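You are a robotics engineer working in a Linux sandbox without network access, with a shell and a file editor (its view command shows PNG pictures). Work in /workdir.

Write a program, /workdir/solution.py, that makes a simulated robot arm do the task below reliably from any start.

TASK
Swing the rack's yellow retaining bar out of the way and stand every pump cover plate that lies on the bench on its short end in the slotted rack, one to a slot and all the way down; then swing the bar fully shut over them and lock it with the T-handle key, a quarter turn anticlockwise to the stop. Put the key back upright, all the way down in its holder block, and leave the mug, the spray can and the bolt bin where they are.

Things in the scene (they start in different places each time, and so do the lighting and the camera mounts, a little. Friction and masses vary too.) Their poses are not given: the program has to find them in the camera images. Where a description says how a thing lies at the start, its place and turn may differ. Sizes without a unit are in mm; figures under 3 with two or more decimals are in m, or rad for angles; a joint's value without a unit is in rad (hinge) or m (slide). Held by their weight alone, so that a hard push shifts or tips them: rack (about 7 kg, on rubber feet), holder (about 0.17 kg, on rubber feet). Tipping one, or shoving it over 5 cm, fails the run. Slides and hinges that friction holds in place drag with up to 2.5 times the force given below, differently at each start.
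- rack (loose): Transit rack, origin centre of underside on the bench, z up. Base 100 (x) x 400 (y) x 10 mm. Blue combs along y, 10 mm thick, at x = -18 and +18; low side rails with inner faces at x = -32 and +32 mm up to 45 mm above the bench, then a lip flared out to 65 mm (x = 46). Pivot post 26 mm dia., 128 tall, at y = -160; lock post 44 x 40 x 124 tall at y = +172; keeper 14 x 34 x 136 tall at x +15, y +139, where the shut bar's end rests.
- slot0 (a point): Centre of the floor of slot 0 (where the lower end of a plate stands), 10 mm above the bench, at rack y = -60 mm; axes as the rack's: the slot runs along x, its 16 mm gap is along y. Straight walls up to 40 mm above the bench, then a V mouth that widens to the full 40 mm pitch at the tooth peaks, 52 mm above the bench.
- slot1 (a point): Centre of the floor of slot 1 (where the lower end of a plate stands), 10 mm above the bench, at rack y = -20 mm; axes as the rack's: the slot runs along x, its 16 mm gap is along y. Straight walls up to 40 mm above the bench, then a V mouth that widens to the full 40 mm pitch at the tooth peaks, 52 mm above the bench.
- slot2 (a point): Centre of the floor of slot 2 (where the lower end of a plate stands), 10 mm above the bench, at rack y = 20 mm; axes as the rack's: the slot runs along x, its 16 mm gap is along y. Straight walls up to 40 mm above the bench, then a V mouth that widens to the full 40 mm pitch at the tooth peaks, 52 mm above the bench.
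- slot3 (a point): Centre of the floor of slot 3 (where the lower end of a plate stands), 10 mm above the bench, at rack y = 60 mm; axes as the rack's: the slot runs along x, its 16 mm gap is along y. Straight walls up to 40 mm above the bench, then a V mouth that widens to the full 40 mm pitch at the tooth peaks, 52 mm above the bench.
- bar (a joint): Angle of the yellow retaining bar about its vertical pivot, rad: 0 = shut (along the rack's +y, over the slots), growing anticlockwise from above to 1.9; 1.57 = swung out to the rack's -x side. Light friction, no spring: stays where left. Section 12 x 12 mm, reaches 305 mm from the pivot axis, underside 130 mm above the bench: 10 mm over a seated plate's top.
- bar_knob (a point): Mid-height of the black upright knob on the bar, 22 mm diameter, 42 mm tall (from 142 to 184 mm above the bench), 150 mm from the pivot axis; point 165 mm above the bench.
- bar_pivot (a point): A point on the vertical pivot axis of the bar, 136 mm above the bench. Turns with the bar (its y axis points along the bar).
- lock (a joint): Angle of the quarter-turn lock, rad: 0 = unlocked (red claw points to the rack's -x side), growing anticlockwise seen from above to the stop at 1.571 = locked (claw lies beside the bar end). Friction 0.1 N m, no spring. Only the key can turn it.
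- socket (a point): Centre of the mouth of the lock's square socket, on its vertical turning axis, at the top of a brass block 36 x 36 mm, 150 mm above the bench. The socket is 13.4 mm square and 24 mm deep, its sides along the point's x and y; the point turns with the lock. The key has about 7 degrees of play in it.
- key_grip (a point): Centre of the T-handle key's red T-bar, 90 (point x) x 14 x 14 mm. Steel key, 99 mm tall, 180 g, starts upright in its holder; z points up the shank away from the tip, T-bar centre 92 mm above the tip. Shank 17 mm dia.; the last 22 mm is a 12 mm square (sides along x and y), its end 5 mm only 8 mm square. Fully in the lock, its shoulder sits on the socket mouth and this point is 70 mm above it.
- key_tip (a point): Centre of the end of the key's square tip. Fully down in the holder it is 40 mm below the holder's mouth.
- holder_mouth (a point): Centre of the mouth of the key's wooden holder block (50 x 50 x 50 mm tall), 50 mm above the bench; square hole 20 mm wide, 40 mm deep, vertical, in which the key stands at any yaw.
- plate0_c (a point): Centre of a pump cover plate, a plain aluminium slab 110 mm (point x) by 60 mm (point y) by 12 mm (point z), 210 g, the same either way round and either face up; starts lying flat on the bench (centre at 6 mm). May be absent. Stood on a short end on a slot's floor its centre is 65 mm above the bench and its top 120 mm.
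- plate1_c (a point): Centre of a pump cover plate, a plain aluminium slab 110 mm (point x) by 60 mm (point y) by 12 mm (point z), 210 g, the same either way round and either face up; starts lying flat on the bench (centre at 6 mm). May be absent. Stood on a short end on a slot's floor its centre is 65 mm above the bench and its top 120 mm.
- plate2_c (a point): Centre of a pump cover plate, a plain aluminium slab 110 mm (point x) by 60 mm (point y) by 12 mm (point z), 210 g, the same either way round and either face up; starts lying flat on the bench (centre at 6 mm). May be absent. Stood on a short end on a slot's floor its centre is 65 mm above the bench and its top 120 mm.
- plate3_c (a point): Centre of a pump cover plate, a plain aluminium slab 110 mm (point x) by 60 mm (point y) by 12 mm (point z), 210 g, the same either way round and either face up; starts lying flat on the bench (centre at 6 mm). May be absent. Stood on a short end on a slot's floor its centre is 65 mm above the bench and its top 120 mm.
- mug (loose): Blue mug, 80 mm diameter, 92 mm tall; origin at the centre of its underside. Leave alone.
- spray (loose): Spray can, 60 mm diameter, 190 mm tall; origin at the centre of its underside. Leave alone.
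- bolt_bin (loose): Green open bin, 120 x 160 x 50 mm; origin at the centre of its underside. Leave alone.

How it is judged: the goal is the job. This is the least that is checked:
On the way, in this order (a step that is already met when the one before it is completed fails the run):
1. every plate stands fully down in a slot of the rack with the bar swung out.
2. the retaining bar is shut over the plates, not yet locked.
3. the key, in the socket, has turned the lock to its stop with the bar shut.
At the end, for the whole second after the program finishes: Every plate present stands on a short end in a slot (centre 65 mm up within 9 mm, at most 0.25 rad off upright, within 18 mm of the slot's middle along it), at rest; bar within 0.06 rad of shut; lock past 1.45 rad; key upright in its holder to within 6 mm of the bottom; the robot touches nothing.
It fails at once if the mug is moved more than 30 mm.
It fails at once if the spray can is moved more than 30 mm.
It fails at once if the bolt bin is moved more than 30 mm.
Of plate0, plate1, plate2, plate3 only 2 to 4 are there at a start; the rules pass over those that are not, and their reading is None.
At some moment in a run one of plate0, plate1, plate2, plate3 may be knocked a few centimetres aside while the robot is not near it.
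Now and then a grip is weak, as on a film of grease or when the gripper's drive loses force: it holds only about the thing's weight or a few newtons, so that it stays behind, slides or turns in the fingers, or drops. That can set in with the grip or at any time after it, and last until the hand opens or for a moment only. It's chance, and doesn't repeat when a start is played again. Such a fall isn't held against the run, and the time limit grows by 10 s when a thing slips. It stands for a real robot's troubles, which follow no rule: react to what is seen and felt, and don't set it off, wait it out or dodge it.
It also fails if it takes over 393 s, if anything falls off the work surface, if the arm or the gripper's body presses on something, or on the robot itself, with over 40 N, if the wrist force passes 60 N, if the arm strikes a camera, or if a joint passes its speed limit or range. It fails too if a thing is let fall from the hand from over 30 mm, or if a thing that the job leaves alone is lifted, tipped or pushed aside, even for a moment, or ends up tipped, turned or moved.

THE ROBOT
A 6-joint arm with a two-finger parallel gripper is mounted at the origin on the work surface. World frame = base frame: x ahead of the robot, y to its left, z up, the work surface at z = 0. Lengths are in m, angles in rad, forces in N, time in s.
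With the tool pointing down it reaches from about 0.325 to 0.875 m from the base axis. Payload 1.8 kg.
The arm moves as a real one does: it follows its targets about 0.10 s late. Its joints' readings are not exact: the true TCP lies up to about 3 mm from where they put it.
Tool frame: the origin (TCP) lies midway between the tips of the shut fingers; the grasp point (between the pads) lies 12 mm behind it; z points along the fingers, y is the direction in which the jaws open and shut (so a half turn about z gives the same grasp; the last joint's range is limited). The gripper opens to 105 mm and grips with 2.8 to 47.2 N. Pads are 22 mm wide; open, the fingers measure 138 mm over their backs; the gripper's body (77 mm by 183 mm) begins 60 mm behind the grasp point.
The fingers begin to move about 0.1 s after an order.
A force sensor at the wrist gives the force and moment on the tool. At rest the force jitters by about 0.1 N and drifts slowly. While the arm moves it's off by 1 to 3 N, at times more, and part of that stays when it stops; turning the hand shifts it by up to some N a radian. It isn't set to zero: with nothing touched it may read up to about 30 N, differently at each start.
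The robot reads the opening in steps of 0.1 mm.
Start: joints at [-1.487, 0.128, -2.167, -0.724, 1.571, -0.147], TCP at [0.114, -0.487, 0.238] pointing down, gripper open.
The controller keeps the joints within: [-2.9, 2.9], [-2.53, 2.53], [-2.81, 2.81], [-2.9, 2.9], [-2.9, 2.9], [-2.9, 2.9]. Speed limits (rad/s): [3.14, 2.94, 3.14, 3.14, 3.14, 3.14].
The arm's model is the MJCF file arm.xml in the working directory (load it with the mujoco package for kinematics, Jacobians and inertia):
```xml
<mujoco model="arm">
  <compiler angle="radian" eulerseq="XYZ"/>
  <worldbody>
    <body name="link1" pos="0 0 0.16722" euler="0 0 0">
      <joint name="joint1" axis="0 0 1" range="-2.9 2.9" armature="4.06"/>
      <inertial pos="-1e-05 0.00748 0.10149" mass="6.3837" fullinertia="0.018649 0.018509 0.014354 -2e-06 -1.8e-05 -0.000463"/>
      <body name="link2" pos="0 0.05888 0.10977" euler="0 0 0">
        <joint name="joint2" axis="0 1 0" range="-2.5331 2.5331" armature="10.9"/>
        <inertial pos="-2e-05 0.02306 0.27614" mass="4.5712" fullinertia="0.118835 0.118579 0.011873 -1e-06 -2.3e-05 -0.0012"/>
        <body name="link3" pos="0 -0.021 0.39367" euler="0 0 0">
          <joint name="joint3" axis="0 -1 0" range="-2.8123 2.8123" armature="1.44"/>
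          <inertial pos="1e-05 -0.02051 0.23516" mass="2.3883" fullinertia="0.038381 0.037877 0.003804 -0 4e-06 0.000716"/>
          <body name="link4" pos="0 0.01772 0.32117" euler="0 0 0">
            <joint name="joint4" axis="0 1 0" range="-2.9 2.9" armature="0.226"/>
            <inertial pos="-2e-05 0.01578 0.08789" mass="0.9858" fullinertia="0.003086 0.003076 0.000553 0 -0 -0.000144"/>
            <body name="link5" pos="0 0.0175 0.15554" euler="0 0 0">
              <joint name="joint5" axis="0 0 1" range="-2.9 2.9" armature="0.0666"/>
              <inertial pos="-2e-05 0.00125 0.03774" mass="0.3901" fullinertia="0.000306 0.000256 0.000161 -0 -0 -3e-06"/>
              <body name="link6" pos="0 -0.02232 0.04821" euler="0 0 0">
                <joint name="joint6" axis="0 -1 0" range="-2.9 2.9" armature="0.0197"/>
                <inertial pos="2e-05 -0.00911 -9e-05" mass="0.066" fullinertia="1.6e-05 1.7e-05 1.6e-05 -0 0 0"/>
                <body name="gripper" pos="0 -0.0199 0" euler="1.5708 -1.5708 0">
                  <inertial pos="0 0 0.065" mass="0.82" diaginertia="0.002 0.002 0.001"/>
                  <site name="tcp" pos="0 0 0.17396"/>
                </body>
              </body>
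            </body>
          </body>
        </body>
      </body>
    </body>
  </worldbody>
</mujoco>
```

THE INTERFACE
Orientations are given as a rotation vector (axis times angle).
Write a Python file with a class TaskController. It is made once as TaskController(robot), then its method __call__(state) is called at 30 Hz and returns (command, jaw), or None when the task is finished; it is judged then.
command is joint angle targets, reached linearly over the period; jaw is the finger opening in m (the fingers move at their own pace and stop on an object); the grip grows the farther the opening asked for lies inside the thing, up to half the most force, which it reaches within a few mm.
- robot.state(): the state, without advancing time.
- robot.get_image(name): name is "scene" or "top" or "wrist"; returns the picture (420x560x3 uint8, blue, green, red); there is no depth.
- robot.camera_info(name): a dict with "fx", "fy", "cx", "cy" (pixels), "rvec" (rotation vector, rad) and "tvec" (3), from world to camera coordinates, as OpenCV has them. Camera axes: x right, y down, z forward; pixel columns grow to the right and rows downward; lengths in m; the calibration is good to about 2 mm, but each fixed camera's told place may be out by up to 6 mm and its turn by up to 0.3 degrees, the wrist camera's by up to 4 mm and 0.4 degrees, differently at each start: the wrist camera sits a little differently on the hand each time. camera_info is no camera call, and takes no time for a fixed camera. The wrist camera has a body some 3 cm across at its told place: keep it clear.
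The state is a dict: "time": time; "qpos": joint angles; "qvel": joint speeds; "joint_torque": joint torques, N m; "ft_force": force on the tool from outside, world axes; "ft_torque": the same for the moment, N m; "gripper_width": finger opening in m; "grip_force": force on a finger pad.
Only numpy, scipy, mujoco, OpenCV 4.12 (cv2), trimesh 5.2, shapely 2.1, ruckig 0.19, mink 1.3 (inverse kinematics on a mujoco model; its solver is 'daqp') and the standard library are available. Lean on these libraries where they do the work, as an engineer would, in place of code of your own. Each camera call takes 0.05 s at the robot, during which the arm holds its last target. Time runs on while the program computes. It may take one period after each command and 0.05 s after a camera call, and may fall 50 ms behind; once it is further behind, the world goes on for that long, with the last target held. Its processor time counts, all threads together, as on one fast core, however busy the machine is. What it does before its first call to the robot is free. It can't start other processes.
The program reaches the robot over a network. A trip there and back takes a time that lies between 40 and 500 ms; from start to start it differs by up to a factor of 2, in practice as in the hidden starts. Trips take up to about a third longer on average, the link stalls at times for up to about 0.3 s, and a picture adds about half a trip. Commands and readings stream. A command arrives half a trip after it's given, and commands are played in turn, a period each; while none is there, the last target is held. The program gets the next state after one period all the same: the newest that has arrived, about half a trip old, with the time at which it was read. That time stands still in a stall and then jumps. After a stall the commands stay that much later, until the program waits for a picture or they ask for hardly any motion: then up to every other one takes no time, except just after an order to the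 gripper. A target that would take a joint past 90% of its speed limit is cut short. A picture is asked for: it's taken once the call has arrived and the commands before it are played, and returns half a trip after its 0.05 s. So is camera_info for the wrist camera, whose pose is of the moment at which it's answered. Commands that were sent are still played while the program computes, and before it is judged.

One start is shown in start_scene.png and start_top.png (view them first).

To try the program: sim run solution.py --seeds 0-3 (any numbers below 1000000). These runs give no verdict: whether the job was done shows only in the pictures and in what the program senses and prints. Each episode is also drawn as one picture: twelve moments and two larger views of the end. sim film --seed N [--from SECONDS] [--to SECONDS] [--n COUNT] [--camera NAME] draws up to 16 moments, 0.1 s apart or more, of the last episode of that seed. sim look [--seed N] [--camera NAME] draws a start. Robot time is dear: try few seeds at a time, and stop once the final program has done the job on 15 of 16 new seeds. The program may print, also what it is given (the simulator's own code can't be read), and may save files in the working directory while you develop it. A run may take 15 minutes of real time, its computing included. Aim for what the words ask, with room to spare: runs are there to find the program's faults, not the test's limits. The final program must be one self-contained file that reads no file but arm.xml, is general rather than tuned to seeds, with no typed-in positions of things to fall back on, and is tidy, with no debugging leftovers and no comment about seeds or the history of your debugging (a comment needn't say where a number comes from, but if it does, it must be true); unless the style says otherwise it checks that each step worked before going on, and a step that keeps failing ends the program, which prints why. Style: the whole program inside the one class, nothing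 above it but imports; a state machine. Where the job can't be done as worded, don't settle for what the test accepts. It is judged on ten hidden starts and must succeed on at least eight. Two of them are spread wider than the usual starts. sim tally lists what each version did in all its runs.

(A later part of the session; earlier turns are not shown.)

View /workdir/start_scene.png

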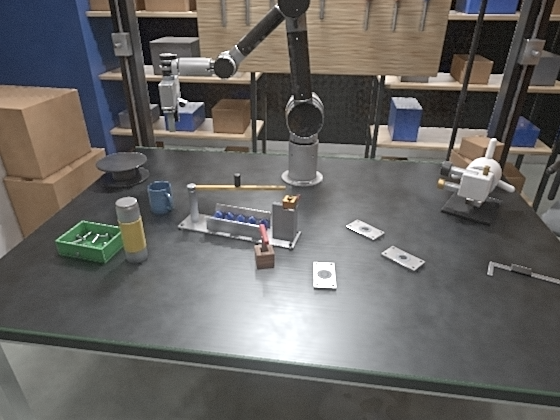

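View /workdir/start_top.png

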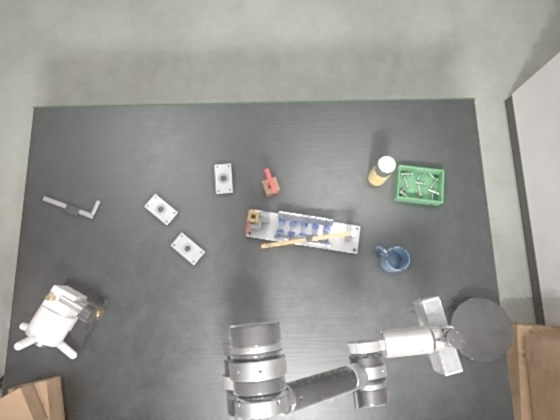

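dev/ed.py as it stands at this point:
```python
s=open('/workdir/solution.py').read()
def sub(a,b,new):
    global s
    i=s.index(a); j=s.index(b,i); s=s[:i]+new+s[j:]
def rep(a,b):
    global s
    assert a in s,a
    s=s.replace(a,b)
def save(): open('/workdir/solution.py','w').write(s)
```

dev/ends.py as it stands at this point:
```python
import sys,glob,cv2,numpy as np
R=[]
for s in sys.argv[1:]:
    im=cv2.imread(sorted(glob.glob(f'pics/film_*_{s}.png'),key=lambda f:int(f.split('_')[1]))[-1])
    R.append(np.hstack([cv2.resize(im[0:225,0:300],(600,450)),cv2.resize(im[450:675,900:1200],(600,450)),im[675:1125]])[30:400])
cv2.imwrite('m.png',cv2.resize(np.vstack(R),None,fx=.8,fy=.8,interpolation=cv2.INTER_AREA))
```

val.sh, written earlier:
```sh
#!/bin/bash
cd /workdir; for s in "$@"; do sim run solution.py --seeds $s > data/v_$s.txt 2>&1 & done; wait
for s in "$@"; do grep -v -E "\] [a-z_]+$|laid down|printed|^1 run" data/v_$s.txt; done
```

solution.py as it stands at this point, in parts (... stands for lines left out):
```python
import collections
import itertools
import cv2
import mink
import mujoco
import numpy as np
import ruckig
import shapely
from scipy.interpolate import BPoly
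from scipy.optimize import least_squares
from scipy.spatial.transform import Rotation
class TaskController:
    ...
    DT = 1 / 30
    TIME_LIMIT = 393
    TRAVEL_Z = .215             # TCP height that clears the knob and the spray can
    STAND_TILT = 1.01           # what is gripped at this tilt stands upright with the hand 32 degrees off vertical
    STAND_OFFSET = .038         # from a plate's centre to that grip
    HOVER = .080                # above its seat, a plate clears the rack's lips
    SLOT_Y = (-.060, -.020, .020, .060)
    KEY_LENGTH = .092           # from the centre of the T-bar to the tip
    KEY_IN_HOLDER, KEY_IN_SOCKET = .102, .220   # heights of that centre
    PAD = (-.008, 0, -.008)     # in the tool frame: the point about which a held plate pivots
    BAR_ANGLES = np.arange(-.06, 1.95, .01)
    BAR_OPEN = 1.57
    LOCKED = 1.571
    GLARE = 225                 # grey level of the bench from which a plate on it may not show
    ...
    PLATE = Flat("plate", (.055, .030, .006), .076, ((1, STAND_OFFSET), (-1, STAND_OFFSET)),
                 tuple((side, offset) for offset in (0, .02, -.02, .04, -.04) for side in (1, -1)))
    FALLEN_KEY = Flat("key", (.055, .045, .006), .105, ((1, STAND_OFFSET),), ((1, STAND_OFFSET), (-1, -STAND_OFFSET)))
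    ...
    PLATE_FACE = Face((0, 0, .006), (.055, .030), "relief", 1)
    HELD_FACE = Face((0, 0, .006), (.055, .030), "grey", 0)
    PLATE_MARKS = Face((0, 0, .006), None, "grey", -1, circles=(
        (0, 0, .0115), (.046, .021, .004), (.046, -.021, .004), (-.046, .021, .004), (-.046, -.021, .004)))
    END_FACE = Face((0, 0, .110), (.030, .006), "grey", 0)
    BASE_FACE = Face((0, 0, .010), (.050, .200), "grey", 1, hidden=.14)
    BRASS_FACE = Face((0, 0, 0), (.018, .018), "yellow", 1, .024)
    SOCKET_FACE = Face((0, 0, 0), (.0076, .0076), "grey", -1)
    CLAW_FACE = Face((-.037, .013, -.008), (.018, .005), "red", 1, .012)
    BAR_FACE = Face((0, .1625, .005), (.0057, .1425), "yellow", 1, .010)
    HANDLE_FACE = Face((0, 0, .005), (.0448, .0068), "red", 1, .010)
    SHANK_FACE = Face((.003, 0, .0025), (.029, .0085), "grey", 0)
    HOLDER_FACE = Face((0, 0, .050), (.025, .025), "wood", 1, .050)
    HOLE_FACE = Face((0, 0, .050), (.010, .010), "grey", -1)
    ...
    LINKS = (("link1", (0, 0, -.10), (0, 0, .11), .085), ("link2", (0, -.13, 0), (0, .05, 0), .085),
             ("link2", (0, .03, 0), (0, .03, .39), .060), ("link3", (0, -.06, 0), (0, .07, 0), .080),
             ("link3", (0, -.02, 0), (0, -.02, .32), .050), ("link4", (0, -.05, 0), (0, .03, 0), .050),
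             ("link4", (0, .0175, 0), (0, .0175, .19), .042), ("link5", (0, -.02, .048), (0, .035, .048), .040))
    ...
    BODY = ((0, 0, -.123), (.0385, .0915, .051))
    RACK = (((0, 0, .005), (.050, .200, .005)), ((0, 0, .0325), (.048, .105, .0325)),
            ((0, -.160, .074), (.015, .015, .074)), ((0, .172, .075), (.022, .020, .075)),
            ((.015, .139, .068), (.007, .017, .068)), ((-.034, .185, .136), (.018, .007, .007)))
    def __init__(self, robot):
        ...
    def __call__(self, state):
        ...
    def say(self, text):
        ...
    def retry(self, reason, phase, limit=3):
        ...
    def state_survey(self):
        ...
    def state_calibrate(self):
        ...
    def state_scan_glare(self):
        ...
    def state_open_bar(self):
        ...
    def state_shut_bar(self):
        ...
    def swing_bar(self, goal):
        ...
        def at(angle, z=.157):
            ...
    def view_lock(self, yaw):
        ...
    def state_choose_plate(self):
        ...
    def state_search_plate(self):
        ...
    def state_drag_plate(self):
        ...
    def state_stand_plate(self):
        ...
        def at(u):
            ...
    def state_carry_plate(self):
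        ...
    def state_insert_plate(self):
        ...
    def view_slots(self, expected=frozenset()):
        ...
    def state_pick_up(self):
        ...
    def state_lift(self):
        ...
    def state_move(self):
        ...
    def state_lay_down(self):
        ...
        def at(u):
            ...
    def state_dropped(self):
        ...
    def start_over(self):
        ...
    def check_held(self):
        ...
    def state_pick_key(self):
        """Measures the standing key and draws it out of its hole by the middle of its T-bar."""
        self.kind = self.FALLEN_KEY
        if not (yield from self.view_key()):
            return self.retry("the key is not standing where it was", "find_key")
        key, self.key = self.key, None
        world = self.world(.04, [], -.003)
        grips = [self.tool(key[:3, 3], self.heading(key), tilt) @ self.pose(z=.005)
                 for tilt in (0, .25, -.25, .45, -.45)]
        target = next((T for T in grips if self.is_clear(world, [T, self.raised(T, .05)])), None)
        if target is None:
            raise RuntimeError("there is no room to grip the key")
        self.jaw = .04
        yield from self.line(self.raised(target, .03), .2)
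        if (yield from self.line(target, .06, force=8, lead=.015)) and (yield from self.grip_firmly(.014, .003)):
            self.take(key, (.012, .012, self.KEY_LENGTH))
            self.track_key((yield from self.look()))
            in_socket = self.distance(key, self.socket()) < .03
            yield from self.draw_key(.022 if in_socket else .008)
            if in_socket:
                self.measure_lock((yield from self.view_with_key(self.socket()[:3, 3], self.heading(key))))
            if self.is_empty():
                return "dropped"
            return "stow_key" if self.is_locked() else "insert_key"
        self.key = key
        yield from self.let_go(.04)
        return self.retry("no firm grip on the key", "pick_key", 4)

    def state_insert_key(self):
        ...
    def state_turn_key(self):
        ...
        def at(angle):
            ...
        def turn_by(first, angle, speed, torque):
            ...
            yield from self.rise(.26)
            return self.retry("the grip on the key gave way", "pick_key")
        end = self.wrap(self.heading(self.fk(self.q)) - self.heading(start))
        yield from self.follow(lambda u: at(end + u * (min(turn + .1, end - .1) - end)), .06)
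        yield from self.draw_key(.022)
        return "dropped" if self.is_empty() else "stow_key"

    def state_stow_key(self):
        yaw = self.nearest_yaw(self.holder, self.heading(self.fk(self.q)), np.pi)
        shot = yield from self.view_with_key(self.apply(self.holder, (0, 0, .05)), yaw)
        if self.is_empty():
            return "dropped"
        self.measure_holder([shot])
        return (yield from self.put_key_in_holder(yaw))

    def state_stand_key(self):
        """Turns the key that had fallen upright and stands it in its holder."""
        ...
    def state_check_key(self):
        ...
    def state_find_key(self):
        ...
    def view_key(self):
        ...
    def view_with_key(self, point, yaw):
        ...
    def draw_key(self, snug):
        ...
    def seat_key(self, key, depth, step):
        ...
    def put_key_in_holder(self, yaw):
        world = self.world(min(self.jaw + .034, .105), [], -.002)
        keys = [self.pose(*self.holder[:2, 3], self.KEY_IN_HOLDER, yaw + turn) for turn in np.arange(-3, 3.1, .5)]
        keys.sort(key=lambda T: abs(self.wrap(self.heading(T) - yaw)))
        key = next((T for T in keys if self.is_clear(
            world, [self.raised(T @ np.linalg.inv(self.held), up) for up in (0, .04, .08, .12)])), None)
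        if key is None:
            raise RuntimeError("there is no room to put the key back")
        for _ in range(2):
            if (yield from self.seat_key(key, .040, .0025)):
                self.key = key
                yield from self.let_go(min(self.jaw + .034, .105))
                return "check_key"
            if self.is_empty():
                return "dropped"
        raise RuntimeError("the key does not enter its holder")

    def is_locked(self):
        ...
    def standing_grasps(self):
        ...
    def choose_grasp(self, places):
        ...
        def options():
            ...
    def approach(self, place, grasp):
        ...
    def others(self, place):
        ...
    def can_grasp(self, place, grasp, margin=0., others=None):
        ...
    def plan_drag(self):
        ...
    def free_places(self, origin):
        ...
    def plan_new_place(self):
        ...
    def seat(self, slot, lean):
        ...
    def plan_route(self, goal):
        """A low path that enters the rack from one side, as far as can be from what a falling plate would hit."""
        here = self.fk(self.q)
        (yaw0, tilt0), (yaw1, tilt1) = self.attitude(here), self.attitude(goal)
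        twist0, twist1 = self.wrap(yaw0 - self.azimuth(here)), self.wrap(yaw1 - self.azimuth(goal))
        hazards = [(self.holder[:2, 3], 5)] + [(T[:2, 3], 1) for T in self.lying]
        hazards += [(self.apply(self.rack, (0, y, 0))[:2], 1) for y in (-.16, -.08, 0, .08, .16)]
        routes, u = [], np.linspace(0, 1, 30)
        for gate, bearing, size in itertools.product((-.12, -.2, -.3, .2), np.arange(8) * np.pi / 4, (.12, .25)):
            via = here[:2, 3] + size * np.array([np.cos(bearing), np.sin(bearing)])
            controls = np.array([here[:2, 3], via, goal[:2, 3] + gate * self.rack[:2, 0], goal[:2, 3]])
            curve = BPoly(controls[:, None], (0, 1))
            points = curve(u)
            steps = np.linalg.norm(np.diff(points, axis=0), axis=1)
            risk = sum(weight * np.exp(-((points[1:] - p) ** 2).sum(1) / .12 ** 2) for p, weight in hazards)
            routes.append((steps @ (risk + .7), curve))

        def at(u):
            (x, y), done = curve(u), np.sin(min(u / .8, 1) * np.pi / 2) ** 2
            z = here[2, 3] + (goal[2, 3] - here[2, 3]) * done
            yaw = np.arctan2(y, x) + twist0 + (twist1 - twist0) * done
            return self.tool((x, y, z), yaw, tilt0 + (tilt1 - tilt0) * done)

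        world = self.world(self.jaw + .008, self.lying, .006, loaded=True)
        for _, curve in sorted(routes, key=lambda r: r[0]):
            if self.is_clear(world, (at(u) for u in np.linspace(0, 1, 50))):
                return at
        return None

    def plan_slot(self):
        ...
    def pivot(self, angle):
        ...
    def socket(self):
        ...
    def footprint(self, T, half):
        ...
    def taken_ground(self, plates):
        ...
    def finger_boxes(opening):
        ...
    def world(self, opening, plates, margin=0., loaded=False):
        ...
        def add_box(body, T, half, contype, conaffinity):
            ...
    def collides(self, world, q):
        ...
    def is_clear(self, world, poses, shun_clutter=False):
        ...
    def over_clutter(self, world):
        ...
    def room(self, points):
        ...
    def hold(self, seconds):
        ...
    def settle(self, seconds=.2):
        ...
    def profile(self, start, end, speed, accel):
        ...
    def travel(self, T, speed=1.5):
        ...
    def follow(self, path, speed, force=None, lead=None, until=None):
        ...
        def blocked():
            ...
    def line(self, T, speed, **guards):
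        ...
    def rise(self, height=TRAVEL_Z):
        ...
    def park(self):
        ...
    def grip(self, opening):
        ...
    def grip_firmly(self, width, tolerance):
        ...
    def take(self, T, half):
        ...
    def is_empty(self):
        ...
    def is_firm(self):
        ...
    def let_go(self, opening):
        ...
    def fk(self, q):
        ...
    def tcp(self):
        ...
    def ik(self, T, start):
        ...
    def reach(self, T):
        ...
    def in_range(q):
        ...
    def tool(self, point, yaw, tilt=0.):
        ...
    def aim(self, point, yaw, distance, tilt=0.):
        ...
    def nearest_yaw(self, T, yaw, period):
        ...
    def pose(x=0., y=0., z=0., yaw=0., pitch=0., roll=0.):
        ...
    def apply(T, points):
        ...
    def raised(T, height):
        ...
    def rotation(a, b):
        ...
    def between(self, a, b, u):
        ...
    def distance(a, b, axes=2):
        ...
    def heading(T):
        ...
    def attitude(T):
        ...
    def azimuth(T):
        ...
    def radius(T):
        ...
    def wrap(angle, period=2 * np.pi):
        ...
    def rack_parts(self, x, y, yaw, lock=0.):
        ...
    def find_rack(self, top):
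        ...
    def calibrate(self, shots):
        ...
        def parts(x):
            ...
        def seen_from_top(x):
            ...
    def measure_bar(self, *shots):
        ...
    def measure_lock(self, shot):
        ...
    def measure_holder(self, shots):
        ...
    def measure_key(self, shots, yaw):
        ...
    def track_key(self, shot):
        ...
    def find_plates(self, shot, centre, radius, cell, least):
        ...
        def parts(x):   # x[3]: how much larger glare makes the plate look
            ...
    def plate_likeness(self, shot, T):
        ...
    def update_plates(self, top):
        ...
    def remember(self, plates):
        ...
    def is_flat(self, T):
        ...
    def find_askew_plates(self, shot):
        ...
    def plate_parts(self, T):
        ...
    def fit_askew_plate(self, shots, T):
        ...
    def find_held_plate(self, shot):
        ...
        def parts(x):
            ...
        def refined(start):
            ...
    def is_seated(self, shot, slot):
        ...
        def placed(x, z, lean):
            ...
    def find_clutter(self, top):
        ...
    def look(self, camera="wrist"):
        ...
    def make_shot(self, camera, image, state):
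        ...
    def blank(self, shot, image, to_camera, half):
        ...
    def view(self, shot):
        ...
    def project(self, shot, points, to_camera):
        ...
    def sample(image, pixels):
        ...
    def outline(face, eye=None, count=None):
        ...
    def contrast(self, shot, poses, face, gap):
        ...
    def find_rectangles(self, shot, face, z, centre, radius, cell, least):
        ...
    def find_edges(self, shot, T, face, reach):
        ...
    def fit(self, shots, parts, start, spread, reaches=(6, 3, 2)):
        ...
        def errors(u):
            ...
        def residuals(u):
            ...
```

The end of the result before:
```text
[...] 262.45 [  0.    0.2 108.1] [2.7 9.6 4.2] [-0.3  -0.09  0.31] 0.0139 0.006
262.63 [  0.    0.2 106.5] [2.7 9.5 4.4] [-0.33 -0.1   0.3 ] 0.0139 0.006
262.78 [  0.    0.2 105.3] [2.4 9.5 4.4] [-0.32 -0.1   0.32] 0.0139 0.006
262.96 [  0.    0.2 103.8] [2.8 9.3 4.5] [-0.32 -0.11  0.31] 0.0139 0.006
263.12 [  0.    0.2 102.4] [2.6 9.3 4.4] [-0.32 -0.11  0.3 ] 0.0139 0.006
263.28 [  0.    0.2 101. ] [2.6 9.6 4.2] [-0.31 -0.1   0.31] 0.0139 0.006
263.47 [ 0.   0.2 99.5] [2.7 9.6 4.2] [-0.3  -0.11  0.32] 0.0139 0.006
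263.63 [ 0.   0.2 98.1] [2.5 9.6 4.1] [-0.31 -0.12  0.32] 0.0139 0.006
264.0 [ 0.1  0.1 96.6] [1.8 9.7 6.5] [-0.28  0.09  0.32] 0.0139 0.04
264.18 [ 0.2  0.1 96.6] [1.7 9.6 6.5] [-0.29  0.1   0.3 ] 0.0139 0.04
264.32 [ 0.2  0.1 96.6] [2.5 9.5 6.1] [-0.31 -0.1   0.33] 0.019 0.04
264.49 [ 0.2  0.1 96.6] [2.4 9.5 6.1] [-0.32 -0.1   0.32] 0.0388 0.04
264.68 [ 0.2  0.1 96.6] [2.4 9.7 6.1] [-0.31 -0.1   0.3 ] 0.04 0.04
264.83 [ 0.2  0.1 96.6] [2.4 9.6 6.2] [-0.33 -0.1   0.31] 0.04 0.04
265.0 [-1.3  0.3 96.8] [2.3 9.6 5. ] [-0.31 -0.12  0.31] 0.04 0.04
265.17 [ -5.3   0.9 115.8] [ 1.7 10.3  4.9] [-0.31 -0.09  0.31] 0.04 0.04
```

```bash
cd /workdir && cat > /tmp/e.py <<'EOF'
import sys,re; sys.path.insert(0,'dev')
from ed import *
rep('''    def state_stow_key(self):
        yaw = self.nearest_yaw(self.holder, self.heading(self.fk(self.q)), np.pi)
''','''    def state_stow_key(self):
        """Puts the key back with the pads across the radius, along which the arm springs when it lets go."""
        azimuth = self.azimuth(self.holder)
        yaw = azimuth + np.copysign(np.pi / 2, self.wrap(self.heading(self.fk(self.q)) - azimuth))
''')
rep('''                self.key = key
                yield from self.let_go(min(self.jaw + .034, .105))
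''','''                self.key = key
                self.jaw += .010        # the key comes to rest between loose fingers
                yield from self.hold(.9)
                yield from self.let_go(min(self.jaw + .024, .105))
''')
rep('''(at(u) for u in np.linspace(0, 1, 50))):''','''(at(u) for u in np.linspace(0, 1, 50)), shun_clutter=True):''')
save()
EOF
python3 /tmp/e.py; rm /tmp/t6_*; for a in 1 34 67 100; do OMP_NUM_THREADS=1 timeout 1500 python3 dev/t6.py $a $((a+33>131?131:a+33)) > /tmp/t6_$a 2>&1 & done; wait; cat /tmp/t6_* | grep -E "NOPL|NOSL|Err|survey" | cut -c1-330; cat /tmp/t6_* | awk '{print $(NF-1),$NF}' | sort -k2 -n | tail -3;  cat /tmp/t6_* | grep -o NOROUTE | wc -l; cat /tmp/t6_* | grep -o "'s[0-3]" | wc -l
for a in 0 10 20 30; do OMP_NUM_THREADS=1 timeout 3000 python3 dev/dry.py $a $((a+10)) > /tmp/dry2_$a 2>&1 & done; wait; cat /tmp/dry2_* | grep -v " done ";  cat /tmp/dry2_* | grep -c " done "
```

```text
1.8 5.8
1.1 6.4
1.5 7.6
111
376
40
```

```bash
cd /workdir && cat > /tmp/e.py <<'EOF'
import sys,re; sys.path.insert(0,'dev')
from ed import *
rep('''(at(u) for u in np.linspace(0, 1, 50)), shun_clutter=True):''','''(at(u) for u in np.linspace(0, 1, 50))):''')
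rep('''            routes.append((steps @ (risk + .7), curve))''','''            if min(self.room(np.c_[points, 0 * u + z]).min() for z in (.05, .10, .15)) > .06:
                routes.append((steps @ (risk + .7), curve))''')
save()
EOF
python3 /tmp/e.py; rm /tmp/t6_*; for a in 1 34 67 100; do OMP_NUM_THREADS=1 timeout 1500 python3 dev/t6.py $a $((a+33>131?131:a+33)) > /tmp/t6_$a 2>&1 & done; wait; cat /tmp/t6_* | grep -E "NOPL|NOSL|Err|survey" | cut -c1-330; cat /tmp/t6_* | awk '{print $(NF-1),$NF}' | sort -k2 -n | tail -3;  cat /tmp/t6_* | grep -o NOROUTE | wc -l; cat /tmp/t6_* | grep -o "'s[0-3]" | wc -l; awk 'length>120{print FNR": "length}' solution.py
```

```text
1.0 3.4
1.4 3.5
1.4 4.1
70
376
```

```bash
cd /workdir && md5sum solution.py; dev/val.sh 1004 1005 1006 1007; python3 dev/ends.py 1004 1005 1006 1007
```

View /workdir/m.png

```text
29e633855e2375c9ba7a22eb3201d8a4  solution.py
seed 1004: ran (350.67 s, 7.53 s of it while the program computed)
  peaks (forces smoothed over 0.04 s; joint_speed as a share of its limit): {'wrist_N': 19.28, 'joint_speed': 0.57}
    [135.0 s] the grip is weak: gripping anew
    [139.7 s] the plate left the fingers
    [349.3 s] 4 plates racked, bar at 0.001 rad, lock at 1.578 rad, key 2 mm off the holder's axis
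seed 1004 drawn, picture: /workdir/pics/film_36_1004.png
seed 1005: ran (293.14 s, 6.85 s of it while the program computed)
  peaks (forces smoothed over 0.04 s; joint_speed as a share of its limit): {'wrist_N': 12.46, 'joint_speed': 0.5}
    [291.7 s] 4 plates racked, bar at -0.001 rad, lock at 1.571 rad, key 1 mm off the holder's axis
seed 1005 drawn, picture: /workdir/pics/film_34_1005.png
seed 1006: ran (288.75 s, 11.64 s of it while the program computed)
  peaks (forces smoothed over 0.04 s; joint_speed as a share of its limit): {'wrist_N': 14.95, 'joint_speed': 0.48}
    [ 39.8 s] no firm grip on the plate
    [ 42.8 s] the plate is not quite where it was seen
    [131.1 s] there is no room to grip a plate
    [287.4 s] 4 plates racked, bar at -0.001 rad, lock at 1.578 rad, key 1 mm off the holder's axis
seed 1006 drawn, picture: /workdir/pics/film_35_1006.png
seed 1007: ran (230.84 s, 4.97 s of it while the program computed)
  peaks (forces smoothed over 0.04 s; joint_speed as a share of its limit): {'wrist_N': 14.83, 'joint_speed': 0.48}
    [ 58.6 s] the plate slipped while being stood up
    [ 64.6 s] the plate slipped or touched something on the way
    [229.4 s] 3 plates racked, bar at -0.001 rad, lock at 1.574 rad, key 2 mm off the holder's axis
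seed 1007 drawn, picture: /workdir/pics/film_37_1007.png
```

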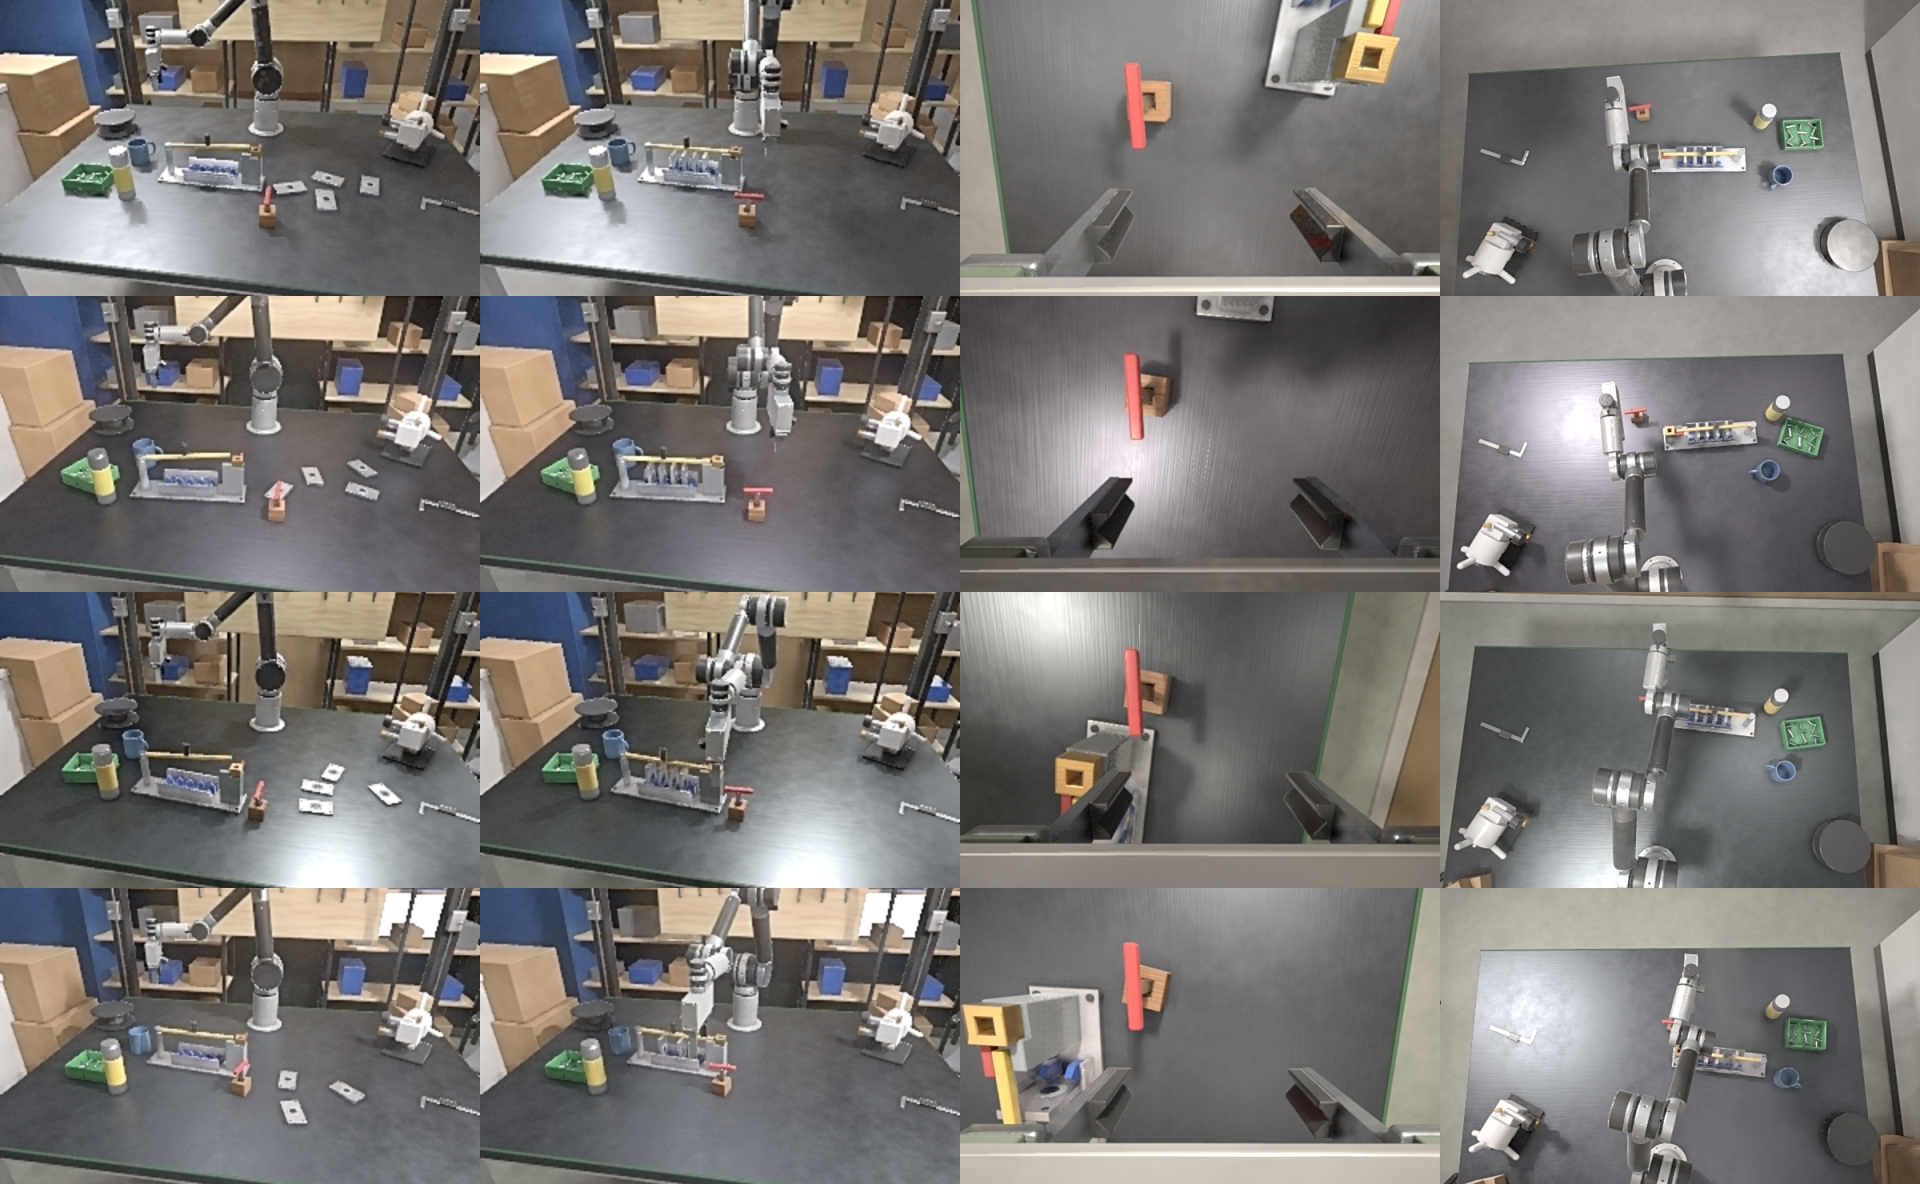

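```bash
cd /workdir && grep "s\]" data/v_1004.txt | tr -d '[]' | awk '{printf "%s %s | ", $1, $3}'; echo; echo; grep "s\]" data/v_1006.txt | tr -d '[]' | awk '{printf "%s %s | ", $1, $3}'; sim film --seed 1006 --from 31 --to 44 --n 12 --camera wrist
```

```text
1.1 calibrate | 18.4 scan_glare | 18.4 open_bar | 31.6 choose_plate | 32.0 pick_up | 42.8 lift | 44.1 stand_plate | 46.6 carry_plate | 50.4 insert_plate | 61.3 choose_plate | 61.8 pick_up | 71.3 lift | 72.7 move | 74.7 the | 74.7 lay_down | 79.5 choose_plate | 80.0 pick_up | 90.3 lift | 91.7 stand_plate | 94.2 carry_plate | 98.4 insert_plate | 109.3 choose_plate | 109.8 pick_up | 118.1 lift | 119.6 move | 121.5 the | 121.5 lay_down | 126.0 choose_plate | 126.5 pick_up | 135.0 the | 136.6 lift | 138.0 dropped | 139.7 the | 139.7 choose_plate | 140.3 pick_up | 150.3 lift | 151.7 stand_plate | 154.3 carry_plate | 158.9 insert_plate | 169.9 choose_plate | 170.4 pick_up | 178.6 lift | 180.0 move | 181.9 the | 181.9 lay_down | 186.5 choose_plate | 187.0 pick_up | 195.2 lift | 196.6 stand_plate | 199.1 carry_plate | 205.3 insert_plate | 217.3 choose_plate | 220.5 shut_bar | 234.8 pick_key | 246.7 insert_key | 294.2 turn_key | 307.1 stow_key | 343.3 check_key | 349.3 4 | 349.3 done | 

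1.1 calibrate | 16.6 scan_glare | 16.6 open_bar | 29.2 choose_plate | 29.6 pick_up | 39.8 no | 39.8 choose_plate | 40.2 pick_up | 42.8 the | 42.8 pick_up | 51.3 lift | 52.6 move | 56.3 the | 56.3 lay_down | 60.7 choose_plate | 61.2 pick_up | 68.9 lift | 70.2 stand_plate | 72.7 carry_plate | 77.1 insert_plate | 87.6 choose_plate | 88.0 pick_up | 95.8 lift | 97.1 move | 98.8 the | 98.8 lay_down | 103.2 choose_plate | 103.6 pick_up | 111.4 lift | 112.8 stand_plate | 115.2 carry_plate | 120.1 insert_plate | 130.6 choose_plate | 131.1 there | 131.1 drag_plate | 143.6 choose_plate | 146.5 pick_up | 155.4 lift | 156.7 stand_plate | 159.6 carry_plate | 164.0 insert_plate | 174.5 choose_plate | 174.9 pick_up | 182.4 lift | 183.8 move | 185.5 the | 185.5 lay_down | 189.8 choose_plate | 190.3 pick_up | 198.0 lift | 199.3 stand_plate | 201.8 carry_plate | 207.5 insert_plate | 218.0 choose_plate | 220.7 shut_bar | 234.2 pick_key | 245.2 insert_key | 254.1 turn_key | 265.5 stow_key | 280.5 check_key | 287.4 4 | 287.4 done | picture: /workdir/pics/part_4_1006.png
```

```bash
cd /workdir && sim film --seed 1004 --from 240 --to 296 --n 16 --camera wrist; sim film --seed 1004 --from 240 --to 296 --n 16 --camera scene
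```

View /workdir/pics/part_5_1004.png

View /workdir/pics/part_4_1006.png

```text
picture: /workdir/pics/part_5_1004.png
picture: /workdir/pics/part_6_1004.png
```

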